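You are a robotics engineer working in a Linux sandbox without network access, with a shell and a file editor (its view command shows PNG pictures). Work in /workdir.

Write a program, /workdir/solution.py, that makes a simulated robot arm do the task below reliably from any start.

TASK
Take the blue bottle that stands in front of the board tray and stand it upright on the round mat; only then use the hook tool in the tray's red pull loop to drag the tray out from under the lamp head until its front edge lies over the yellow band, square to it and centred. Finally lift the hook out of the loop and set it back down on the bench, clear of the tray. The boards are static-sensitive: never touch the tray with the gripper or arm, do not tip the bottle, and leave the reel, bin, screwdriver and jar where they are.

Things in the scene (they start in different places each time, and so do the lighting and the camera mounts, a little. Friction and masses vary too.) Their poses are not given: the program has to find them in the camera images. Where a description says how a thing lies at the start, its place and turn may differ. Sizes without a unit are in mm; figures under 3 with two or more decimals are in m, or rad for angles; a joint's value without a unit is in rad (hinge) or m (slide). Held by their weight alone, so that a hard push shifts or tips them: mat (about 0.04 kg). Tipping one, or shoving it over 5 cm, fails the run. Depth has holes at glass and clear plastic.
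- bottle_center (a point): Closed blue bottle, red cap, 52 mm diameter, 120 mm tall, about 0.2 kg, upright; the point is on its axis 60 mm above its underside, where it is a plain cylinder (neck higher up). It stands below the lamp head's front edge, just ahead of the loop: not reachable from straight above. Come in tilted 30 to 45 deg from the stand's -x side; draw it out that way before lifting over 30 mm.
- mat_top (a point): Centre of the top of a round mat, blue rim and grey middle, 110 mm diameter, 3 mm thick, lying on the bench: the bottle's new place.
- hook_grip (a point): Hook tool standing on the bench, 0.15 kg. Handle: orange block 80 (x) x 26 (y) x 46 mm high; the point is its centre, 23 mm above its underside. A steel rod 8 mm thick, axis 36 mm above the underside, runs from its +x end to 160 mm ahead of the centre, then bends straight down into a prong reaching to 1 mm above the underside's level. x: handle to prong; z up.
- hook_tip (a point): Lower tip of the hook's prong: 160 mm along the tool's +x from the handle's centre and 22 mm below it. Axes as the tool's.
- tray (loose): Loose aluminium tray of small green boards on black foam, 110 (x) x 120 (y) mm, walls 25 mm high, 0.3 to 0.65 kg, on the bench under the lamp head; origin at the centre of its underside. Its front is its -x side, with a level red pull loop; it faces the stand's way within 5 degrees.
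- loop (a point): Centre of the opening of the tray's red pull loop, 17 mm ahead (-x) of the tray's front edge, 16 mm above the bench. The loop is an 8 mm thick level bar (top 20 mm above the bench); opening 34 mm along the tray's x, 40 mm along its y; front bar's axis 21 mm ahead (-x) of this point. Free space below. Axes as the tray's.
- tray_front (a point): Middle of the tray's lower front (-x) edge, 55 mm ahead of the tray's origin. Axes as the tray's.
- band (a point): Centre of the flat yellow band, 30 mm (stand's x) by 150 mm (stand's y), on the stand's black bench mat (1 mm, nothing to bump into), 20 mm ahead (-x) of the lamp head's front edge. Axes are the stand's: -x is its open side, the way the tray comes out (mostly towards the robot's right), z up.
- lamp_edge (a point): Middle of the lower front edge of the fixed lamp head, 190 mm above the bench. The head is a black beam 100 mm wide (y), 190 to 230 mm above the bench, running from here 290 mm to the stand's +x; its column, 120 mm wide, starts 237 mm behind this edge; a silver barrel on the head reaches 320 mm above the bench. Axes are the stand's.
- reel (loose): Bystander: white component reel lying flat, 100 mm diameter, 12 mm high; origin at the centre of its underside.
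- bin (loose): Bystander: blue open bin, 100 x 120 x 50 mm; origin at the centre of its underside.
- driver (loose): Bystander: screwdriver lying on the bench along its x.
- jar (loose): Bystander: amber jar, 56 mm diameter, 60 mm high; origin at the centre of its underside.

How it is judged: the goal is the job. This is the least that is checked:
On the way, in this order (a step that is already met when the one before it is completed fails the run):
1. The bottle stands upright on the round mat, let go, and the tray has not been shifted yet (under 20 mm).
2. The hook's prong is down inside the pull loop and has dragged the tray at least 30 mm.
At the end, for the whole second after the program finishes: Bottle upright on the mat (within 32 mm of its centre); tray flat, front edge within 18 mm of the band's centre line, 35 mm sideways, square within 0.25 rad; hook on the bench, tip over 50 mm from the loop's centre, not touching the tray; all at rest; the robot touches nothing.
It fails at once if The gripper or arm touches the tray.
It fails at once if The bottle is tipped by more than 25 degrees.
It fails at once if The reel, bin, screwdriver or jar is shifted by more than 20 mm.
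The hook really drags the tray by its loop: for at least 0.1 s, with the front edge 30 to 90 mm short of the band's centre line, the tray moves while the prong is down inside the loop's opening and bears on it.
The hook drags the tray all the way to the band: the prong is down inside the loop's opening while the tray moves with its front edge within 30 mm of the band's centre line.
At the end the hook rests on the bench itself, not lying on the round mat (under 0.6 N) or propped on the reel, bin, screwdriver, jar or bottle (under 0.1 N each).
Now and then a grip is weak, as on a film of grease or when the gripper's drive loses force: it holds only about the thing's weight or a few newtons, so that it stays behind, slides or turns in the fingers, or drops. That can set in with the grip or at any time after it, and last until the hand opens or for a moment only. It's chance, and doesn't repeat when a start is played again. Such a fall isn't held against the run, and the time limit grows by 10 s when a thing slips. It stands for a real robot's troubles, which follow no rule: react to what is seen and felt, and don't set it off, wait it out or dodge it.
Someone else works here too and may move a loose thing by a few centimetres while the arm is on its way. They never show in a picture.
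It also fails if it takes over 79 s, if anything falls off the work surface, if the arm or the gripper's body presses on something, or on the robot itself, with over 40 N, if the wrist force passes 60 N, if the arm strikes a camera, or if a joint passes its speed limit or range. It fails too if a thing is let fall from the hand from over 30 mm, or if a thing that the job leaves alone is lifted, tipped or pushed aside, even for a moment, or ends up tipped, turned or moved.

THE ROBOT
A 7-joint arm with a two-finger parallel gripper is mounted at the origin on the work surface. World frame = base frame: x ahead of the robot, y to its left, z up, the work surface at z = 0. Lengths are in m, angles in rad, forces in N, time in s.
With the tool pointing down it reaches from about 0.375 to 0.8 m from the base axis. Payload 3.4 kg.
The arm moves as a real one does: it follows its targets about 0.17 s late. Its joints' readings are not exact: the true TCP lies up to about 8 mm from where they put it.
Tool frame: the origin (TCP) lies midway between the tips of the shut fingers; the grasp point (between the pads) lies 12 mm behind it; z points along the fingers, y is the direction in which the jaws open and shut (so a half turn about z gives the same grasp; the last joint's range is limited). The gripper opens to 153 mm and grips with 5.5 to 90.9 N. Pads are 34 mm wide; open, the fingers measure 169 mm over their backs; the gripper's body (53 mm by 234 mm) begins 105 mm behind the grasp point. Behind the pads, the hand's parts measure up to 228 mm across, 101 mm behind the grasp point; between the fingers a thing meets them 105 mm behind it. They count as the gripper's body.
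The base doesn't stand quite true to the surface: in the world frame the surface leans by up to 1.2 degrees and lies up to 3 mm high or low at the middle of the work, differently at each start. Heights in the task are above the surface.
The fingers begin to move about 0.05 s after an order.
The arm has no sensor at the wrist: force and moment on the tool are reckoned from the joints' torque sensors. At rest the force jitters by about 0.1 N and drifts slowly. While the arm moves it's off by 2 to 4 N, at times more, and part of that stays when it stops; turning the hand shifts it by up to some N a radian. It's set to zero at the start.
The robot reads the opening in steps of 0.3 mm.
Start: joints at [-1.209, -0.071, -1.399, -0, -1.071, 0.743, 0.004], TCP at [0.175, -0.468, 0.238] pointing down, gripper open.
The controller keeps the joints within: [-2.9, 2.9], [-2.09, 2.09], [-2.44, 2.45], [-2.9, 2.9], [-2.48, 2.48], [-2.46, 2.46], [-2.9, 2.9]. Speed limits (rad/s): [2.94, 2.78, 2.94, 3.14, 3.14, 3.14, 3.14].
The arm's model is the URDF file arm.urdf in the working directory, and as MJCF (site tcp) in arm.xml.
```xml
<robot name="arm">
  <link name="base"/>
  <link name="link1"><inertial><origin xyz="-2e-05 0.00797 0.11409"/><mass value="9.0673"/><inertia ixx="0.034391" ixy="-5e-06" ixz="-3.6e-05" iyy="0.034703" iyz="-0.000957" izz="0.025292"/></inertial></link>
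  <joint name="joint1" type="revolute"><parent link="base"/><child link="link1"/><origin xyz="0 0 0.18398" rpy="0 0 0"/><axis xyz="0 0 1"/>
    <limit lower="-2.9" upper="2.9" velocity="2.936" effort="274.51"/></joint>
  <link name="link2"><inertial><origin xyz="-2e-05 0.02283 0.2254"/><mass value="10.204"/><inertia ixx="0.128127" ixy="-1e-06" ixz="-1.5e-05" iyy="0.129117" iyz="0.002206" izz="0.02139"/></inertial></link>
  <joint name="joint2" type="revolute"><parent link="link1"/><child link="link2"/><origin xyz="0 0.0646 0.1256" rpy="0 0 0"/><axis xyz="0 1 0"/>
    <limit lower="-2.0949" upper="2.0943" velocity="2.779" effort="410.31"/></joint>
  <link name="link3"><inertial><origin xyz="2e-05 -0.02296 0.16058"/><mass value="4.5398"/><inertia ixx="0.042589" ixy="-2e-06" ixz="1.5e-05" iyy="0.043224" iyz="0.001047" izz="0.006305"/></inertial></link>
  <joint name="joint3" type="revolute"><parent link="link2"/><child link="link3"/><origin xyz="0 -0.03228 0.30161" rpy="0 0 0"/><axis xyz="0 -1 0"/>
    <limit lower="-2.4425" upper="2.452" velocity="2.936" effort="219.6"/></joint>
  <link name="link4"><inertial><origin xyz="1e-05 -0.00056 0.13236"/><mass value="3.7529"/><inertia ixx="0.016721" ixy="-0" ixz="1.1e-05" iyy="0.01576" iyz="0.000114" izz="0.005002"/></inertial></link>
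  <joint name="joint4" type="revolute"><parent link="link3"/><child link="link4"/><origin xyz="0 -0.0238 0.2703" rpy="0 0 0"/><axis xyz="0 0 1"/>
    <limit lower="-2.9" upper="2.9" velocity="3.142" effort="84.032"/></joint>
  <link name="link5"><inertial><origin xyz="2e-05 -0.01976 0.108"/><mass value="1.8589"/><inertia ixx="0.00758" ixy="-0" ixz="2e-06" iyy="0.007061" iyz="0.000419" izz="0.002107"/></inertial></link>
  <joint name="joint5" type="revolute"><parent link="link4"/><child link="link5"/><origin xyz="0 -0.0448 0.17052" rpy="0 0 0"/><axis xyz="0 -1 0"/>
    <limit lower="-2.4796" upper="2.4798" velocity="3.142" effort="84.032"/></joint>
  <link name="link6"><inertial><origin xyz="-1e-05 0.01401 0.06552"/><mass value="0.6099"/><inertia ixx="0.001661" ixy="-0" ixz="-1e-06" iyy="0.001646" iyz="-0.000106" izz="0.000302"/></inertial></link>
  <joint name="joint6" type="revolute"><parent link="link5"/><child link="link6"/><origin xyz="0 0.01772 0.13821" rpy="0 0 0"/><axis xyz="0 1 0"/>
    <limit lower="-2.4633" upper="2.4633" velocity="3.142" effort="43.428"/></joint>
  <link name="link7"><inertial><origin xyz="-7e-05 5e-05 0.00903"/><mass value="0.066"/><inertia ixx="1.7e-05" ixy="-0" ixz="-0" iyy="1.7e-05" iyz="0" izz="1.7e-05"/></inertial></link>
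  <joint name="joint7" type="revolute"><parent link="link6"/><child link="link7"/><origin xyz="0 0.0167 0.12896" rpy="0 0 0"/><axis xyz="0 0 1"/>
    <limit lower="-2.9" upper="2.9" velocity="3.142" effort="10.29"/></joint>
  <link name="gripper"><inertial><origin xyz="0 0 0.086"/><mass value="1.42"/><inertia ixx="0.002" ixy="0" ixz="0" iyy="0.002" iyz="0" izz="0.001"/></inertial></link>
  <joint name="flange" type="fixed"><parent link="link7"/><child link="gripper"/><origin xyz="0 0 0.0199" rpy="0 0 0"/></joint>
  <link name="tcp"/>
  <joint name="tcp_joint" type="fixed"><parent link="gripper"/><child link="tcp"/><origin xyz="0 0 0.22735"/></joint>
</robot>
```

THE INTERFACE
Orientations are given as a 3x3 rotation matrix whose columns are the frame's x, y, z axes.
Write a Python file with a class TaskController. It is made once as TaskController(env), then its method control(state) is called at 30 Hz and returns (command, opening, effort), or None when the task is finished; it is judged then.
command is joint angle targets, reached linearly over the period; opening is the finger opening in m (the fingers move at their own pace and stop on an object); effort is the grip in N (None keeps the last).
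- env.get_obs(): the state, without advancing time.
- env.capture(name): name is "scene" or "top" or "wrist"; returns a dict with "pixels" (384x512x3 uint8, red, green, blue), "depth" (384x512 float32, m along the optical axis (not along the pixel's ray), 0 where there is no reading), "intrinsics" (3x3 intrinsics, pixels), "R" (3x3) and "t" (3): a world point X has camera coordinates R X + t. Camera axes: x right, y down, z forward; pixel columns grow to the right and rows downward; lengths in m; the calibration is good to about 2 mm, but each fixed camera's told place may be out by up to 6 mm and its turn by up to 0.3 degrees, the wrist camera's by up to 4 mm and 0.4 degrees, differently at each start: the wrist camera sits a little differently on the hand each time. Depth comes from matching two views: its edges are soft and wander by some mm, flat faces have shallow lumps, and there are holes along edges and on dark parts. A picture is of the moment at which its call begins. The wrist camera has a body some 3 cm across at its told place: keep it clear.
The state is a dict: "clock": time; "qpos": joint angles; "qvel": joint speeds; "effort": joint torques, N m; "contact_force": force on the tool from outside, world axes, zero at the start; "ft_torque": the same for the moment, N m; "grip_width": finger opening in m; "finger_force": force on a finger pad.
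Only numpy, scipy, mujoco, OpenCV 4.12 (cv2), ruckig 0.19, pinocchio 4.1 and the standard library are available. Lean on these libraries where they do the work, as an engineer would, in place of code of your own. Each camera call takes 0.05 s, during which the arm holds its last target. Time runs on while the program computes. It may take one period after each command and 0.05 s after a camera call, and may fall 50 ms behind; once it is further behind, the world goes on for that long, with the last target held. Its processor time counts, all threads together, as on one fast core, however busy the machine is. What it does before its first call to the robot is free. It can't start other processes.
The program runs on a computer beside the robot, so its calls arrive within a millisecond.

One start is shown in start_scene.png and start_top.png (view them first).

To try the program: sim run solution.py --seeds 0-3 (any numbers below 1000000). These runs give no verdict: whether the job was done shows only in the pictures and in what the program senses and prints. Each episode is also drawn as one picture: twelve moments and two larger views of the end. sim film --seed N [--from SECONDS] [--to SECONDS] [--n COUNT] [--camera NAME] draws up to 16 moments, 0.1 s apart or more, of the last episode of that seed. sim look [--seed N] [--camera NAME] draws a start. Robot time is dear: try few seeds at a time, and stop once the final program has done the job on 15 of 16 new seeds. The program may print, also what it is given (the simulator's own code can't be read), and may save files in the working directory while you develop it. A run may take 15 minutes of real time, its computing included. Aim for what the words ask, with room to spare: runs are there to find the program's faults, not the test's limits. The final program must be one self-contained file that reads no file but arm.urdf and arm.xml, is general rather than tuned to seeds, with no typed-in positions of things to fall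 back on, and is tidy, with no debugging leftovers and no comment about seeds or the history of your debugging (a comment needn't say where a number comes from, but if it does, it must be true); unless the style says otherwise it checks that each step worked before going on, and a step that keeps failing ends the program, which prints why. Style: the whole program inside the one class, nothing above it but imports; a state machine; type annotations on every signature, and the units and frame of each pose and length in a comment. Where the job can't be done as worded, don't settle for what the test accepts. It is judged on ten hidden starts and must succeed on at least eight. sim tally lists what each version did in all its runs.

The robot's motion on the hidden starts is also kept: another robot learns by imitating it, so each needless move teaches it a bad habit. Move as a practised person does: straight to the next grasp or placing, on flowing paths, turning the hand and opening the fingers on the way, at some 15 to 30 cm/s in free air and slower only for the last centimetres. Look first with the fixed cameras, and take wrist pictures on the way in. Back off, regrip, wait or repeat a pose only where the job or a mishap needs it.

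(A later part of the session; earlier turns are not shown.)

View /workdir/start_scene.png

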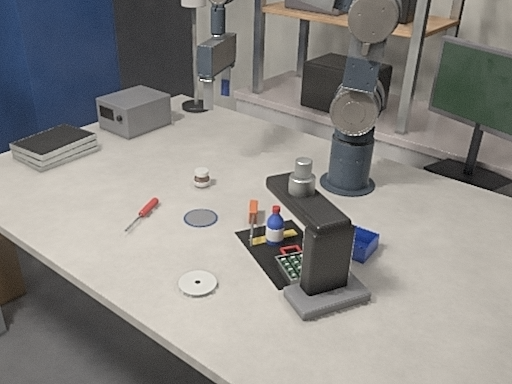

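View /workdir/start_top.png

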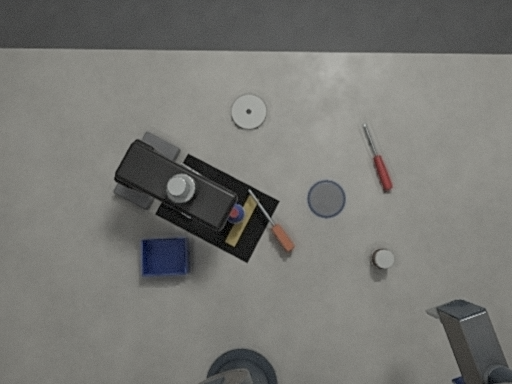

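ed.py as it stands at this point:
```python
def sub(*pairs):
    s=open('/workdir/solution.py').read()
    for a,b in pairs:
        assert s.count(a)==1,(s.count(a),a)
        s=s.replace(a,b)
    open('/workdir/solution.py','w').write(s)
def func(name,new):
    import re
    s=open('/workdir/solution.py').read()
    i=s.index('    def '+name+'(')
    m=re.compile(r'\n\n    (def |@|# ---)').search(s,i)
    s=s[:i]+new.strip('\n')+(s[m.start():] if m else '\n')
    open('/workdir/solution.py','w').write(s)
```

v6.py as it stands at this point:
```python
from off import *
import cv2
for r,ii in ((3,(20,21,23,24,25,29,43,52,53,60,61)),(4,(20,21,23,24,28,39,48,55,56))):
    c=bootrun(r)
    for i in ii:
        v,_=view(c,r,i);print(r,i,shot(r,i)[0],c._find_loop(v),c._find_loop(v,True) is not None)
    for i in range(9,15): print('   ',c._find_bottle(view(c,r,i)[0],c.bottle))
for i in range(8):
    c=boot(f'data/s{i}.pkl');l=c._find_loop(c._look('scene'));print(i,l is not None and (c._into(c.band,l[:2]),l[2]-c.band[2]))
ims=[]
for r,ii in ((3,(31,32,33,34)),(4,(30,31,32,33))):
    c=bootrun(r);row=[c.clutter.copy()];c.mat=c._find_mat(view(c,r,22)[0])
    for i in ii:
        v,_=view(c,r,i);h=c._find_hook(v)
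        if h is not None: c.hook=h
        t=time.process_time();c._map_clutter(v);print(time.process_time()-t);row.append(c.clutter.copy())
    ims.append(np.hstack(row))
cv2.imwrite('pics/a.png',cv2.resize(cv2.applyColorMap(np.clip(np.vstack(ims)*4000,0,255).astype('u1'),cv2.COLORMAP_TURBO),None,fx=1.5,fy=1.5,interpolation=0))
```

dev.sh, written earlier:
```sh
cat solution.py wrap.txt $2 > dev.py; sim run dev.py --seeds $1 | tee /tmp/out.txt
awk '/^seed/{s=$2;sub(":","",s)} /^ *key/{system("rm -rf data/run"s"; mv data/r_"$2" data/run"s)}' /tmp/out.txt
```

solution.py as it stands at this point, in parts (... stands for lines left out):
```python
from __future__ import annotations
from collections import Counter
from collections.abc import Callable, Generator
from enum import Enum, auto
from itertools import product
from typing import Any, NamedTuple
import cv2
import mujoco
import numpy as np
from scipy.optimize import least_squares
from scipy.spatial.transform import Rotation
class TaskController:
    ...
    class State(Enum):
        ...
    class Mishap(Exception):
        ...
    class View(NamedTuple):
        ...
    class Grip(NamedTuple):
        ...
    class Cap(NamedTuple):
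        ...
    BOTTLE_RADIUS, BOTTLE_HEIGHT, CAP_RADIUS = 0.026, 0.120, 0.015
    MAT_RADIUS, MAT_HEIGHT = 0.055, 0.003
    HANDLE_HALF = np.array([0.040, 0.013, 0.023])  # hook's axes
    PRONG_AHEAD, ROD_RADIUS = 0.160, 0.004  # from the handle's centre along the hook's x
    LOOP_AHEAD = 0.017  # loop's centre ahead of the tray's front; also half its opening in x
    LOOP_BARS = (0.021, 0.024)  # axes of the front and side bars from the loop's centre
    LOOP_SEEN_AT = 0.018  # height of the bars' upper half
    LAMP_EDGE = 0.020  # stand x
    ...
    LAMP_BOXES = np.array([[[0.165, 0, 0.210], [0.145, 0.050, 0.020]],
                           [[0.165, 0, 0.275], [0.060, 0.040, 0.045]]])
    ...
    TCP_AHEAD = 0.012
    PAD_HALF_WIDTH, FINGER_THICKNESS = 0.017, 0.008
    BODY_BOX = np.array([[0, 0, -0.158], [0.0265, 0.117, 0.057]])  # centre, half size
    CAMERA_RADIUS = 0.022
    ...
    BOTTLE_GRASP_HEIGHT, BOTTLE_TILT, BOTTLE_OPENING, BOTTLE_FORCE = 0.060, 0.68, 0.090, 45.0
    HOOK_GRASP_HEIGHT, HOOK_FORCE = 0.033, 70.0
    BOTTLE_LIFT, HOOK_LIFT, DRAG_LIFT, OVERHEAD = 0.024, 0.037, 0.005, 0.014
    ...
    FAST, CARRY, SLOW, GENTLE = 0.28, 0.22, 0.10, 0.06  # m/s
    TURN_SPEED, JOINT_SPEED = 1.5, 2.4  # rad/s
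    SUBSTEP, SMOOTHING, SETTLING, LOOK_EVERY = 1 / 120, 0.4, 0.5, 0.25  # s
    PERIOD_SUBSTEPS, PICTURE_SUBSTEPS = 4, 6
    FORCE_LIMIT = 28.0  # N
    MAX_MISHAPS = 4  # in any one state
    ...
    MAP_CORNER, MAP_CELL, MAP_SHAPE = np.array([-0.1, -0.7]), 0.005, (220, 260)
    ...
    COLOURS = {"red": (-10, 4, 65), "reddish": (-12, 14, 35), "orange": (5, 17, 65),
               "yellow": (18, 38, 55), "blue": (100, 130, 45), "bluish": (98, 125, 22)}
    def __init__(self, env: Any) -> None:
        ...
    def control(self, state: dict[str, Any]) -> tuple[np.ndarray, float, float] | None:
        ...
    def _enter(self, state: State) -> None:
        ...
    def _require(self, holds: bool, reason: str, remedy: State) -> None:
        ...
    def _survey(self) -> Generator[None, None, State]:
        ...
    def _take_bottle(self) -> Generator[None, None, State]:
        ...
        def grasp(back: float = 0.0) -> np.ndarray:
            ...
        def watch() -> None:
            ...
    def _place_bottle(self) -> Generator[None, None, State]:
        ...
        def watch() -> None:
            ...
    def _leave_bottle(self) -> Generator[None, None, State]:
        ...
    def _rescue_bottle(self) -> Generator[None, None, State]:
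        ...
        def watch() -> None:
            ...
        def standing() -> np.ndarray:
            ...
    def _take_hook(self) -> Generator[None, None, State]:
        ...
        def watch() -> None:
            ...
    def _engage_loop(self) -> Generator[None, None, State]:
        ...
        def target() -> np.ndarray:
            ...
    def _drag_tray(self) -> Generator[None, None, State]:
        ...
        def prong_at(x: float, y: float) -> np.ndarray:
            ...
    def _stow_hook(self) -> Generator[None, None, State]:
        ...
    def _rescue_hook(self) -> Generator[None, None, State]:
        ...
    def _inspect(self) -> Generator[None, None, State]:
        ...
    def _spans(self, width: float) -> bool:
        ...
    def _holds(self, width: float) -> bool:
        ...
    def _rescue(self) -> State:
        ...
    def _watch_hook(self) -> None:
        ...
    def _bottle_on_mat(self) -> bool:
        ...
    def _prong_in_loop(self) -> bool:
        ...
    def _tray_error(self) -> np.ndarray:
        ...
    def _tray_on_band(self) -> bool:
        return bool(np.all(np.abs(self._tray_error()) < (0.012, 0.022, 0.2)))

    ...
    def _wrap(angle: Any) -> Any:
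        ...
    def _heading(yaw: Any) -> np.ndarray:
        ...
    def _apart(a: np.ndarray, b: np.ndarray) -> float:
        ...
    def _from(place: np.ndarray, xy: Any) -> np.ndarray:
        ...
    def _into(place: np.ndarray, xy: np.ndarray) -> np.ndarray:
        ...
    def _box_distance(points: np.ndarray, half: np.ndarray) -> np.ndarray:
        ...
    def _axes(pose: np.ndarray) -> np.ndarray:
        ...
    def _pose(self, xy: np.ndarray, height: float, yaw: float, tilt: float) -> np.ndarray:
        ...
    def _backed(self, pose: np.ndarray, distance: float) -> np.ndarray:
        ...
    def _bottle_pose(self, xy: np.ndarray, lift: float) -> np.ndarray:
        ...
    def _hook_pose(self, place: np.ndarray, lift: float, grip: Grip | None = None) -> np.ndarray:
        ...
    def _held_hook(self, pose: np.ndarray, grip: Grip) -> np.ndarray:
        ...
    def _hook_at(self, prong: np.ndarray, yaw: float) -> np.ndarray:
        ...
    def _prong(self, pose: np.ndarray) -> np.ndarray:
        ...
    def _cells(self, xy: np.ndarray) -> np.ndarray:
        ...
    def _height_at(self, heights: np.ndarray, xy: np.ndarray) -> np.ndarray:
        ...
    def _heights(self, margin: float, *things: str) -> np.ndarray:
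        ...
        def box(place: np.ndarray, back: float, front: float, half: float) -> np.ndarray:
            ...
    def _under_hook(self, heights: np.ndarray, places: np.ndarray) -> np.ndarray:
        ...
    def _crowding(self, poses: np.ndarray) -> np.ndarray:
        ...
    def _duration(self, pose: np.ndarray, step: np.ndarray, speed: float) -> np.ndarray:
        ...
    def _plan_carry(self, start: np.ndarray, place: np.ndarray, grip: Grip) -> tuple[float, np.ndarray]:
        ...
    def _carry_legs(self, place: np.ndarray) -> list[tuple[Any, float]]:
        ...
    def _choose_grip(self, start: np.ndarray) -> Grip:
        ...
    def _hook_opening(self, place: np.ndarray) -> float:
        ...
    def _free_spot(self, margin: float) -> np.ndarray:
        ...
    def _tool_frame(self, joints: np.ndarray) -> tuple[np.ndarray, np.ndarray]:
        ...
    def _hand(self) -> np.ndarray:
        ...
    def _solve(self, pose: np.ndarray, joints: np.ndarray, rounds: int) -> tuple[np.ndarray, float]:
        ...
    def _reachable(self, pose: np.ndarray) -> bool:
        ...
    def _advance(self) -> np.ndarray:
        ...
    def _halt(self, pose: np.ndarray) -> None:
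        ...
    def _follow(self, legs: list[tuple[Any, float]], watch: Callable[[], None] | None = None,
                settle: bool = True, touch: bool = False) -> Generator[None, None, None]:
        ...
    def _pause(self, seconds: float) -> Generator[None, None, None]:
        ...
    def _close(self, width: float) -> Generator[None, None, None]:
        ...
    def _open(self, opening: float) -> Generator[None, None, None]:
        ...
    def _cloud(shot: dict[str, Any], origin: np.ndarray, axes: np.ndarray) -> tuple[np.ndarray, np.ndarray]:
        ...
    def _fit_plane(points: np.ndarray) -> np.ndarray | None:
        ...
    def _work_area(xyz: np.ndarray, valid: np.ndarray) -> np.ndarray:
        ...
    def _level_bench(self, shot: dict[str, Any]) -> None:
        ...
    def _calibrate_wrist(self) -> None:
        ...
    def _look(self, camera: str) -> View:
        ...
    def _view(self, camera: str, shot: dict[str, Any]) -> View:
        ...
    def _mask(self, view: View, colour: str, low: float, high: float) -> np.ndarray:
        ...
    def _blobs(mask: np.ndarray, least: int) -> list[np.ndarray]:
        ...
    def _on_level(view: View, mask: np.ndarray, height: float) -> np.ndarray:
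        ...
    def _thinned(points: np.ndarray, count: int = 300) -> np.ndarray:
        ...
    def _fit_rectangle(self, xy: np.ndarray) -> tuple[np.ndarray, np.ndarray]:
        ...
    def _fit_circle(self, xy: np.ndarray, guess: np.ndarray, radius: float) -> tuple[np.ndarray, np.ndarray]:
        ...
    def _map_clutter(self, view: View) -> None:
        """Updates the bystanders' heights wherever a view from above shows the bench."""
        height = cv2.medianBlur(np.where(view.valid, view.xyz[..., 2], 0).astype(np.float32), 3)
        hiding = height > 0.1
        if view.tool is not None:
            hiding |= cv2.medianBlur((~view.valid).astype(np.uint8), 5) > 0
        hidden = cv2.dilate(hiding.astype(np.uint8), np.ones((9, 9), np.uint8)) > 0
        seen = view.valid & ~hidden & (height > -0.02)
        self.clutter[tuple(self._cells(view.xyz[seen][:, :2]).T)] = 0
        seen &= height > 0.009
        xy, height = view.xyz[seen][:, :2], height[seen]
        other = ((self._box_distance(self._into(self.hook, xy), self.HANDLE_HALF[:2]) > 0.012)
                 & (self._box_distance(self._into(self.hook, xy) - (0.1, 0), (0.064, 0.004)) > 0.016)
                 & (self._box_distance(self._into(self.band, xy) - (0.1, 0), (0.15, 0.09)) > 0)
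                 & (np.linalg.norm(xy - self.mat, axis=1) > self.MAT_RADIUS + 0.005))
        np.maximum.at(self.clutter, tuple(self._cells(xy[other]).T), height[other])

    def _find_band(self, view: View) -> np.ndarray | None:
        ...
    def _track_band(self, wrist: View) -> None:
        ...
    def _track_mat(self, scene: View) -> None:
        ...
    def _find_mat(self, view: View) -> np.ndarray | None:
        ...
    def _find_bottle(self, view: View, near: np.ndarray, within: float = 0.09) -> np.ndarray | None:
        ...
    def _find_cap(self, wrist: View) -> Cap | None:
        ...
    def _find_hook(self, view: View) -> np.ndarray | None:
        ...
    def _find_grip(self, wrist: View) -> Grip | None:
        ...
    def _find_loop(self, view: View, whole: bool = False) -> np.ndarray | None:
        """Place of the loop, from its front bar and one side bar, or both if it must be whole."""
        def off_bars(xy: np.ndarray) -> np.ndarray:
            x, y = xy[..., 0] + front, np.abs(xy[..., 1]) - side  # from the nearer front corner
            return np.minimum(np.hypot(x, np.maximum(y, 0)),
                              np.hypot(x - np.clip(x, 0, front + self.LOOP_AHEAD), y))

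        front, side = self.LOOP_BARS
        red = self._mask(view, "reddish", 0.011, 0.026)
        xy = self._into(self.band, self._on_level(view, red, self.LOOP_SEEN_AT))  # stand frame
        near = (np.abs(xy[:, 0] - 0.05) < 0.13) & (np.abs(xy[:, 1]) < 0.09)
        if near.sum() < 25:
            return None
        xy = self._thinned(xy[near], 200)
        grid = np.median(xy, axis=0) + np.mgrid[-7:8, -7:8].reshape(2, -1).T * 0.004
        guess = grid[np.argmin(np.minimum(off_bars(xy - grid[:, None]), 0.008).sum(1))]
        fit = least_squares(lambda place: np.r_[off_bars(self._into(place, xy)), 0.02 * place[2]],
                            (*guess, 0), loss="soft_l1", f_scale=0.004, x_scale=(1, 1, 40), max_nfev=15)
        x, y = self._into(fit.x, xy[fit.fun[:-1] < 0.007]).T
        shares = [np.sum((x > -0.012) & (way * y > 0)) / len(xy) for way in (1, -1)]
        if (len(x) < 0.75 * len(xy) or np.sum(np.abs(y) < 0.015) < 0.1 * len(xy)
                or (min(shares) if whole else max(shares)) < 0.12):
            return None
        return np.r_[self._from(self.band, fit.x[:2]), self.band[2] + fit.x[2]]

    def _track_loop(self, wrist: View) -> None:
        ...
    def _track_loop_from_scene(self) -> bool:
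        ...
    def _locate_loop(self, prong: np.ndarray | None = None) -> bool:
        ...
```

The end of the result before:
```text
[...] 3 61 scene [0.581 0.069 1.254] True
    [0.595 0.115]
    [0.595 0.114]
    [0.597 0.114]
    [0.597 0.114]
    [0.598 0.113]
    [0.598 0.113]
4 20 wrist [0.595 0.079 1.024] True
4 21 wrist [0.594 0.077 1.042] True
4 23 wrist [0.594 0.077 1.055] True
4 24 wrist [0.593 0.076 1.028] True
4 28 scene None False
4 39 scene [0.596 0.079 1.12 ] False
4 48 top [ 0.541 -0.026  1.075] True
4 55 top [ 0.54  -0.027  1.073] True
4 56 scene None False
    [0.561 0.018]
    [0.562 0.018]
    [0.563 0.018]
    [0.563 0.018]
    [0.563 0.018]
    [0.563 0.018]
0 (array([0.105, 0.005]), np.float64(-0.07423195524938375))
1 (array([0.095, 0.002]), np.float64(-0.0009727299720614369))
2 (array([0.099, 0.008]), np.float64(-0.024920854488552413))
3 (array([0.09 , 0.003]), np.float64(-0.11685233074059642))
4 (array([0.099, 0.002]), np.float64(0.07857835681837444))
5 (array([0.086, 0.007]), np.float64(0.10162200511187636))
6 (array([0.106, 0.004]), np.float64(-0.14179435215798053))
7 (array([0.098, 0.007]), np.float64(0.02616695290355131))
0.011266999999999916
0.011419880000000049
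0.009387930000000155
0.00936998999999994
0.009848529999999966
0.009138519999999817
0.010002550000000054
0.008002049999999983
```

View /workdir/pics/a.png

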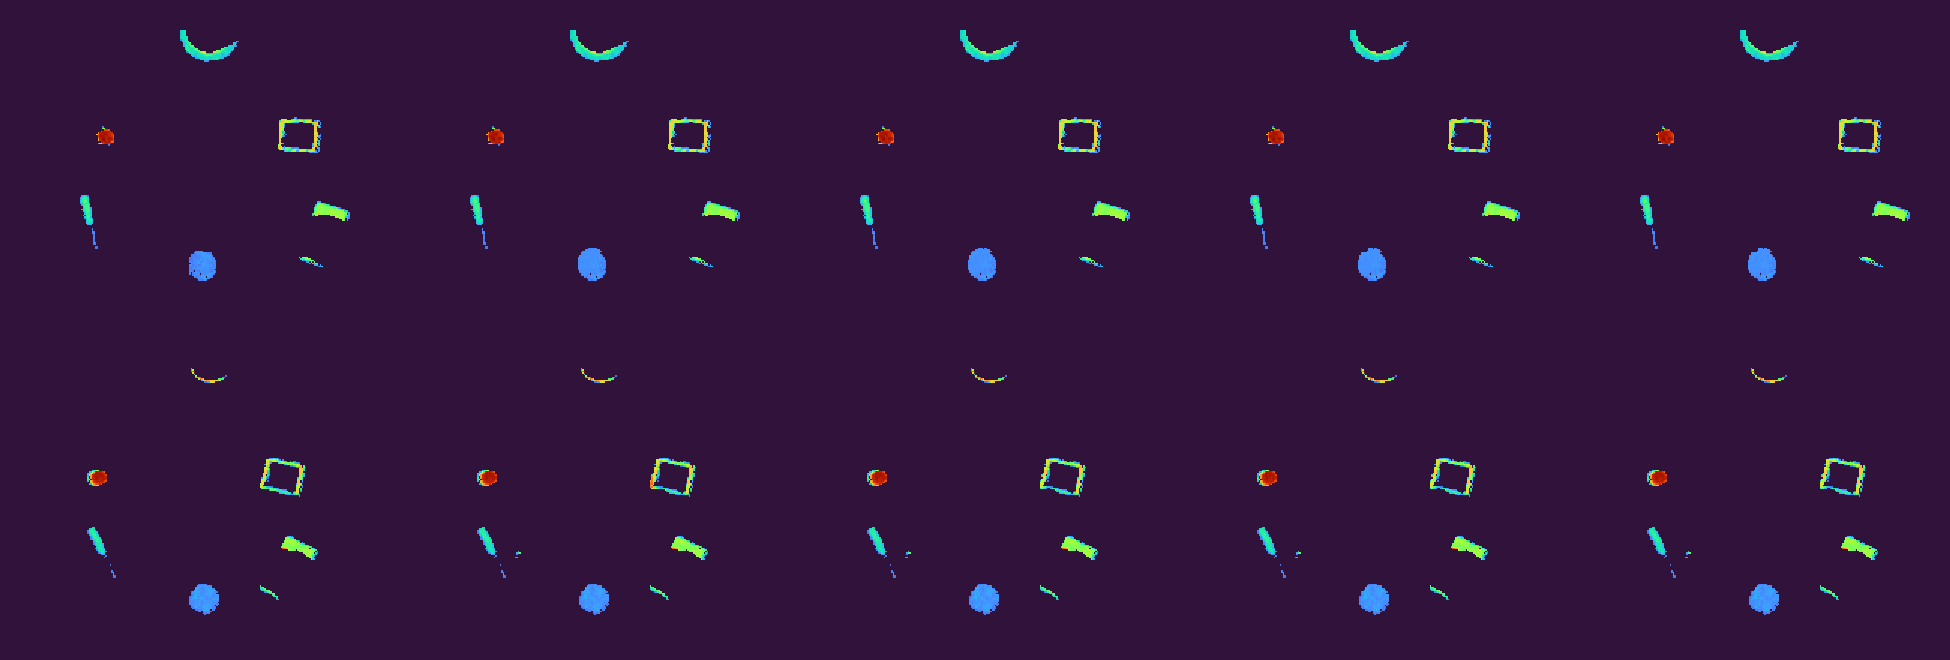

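```bash
cd /workdir; cat > e3.py <<'E'
from ed import *
sub(('''        seen = view.valid & ~hidden & (height > -0.02)
''','''        seen = view.valid & ~hidden & (height > -0.02)
        if view.tool is not None:  # at an edge, depth is smeared between the near and the far side
            seen &= cv2.morphologyEx(view.tool[..., 2], cv2.MORPH_GRADIENT, np.ones((3, 3))) < 0.012
'''),
('''        return np.r_[self._from(self.band, fit.x[:2]), self.band[2] + fit.x[2]]
''','''        loop = np.r_[self._from(self.band, fit.x[:2]), self.band[2]]
        # The tray's front edge, if it shows on both sides of the loop, gives the better heading.
        tray = view.valid & (np.abs(view.xyz[..., 2] - 0.023) < 0.008)
        x, y = self._into(loop, view.xyz[tray][:, :2]).T
        strips = [x[(np.abs(x - 0.025) < 0.025) & (np.abs(way * y - 0.045) < 0.01)] for way in (1, -1)]
        left, right = (np.percentile(strip, 5) if len(strip) > 15 else np.inf for strip in strips)
        loop[2] += (right - left) / 0.09 if left + right < 2 * self.LOOP_AHEAD + 0.012 else fit.x[2]
        return loop
'''),('(0.012, 0.022, 0.2)','(0.014, 0.028, 0.22)'))
E
python3 e3.py; OMP_NUM_THREADS=1 python3 v6.py | grep -v '^ \|^0\.'; bash dev.sh 5-10
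```

```text
3 20 wrist [0.605 0.176 1.208] True
3 21 wrist [0.604 0.176 1.217] True
3 23 wrist [0.605 0.174 1.213] True
3 24 wrist [0.605 0.174 1.211] True
3 25 wrist [0.606 0.174 1.211] True
3 29 scene [0.612 0.173 1.204] True
3 43 scene [0.613 0.174 1.188] True
3 52 top None False
3 53 scene [0.582 0.068 1.265] True
3 60 top [0.582 0.07  1.275] True
3 61 scene [0.581 0.069 1.206] True
4 20 wrist [0.595 0.079 1.039] True
4 21 wrist [0.594 0.077 1.041] True
4 23 wrist [0.594 0.077 1.043] True
4 24 wrist [0.593 0.076 1.047] True
4 28 scene None False
4 39 scene [0.596 0.079 1.12 ] False
4 48 top [ 0.541 -0.026  1.071] True
4 55 top [ 0.54  -0.027  1.072] True
4 56 scene None False
0 (array([0.105, 0.005]), np.float64(-0.07423195524938375))
1 (array([0.095, 0.002]), np.float64(-0.05328725287335989))
2 (array([0.099, 0.008]), np.float64(-0.024920854488552413))
3 (array([0.09 , 0.003]), np.float64(-0.12483101835117516))
4 (array([0.099, 0.002]), np.float64(0.07857835681837444))
5 (array([0.086, 0.007]), np.float64(0.10162200511187636))
6 (array([0.106, 0.004]), np.float64(0.01973158395096819))
7 (array([0.098, 0.007]), np.float64(0.02616695290355131))
seed 5: ran (18.54 s, 0.06 s of it while the program computed)
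  peaks (forces smoothed over 0.04 s; joint_speed as a share of its limit): {'wrist_N': 40.16, 'joint_speed': 0.52}
  printed:
    Done: bottle 10 mm from the mat's centre, tray front (-1, 0) mm and -0.06 rad from the band, prong 75 mm from the loop.
    key 0.04788
seed 6: ran (23.1 s)
  peaks (forces smoothed over 0.04 s; joint_speed as a share of its limit): {'wrist_N': 23.26, 'joint_speed': 0.69}
  printed:
    11.1 s, ENGAGE_LOOP: the hook slipped -> RESCUE_HOOK
    Done: bottle 2 mm from the mat's centre, tray front (-0, -1) mm and 0.04 rad from the band, prong 90 mm from the loop.
    key 0.06744
seed 7: ran (22.52 s, 0.07 s of it while the program computed)
  peaks (forces smoothed over 0.04 s; joint_speed as a share of its limit): {'wrist_N': 9.67, 'joint_speed': 0.52}
  printed:
    10.3 s, ENGAGE_LOOP: the hook slipped -> RESCUE_HOOK
    Done: bottle 8 mm from the mat's centre, tray front (-1, 2) mm and 0.03 rad from the band, prong 75 mm from the loop.
    key 0.04835
seed 8: ran (18.12 s)
  peaks (forces smoothed over 0.04 s; joint_speed as a share of its limit): {'wrist_N': 6.55, 'joint_speed': 0.36}; upsets: ['mat was moved 16 mm at 5.6 s']
  printed:
    Done: bottle 3 mm from the mat's centre, tray front (-0, 1) mm and 0.02 rad from the band, prong 73 mm from the loop.
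    key 0.08012
seed 9: ran (19.52 s)
  peaks (forces smoothed over 0.04 s; joint_speed as a share of its limit): {'wrist_N': 9.2, 'joint_speed': 0.53}; upsets: ['mat was moved 22 mm at 3.0 s']
  printed:
    Done: bottle 7 mm from the mat's centre, tray front (0, -1) mm and 0.07 rad from the band, prong 90 mm from the loop.
    key 0.03632
seed 10: ran (17.53 s)
  peaks (forces smoothed over 0.04 s; joint_speed as a share of its limit): {'wrist_N': 4.6, 'joint_speed': 0.61}
  printed:
    Done: bottle 8 mm from the mat's centre, tray front (2, -6) mm and -0.01 rad from the band, prong 110 mm from the loop.
    key 0.07456
seed 5 drawn, picture: /workdir/pics/film_17_5.png
seed 6 drawn, picture: /workdir/pics/film_17_6.png
seed 7 drawn, picture: /workdir/pics/film_17_7.png
seed 8 drawn, picture: /workdir/pics/film_17_8.png
seed 9 drawn, picture: /workdir/pics/film_17_9.png
seed 10 drawn, picture: /workdir/pics/film_17_10.png
6 run
```

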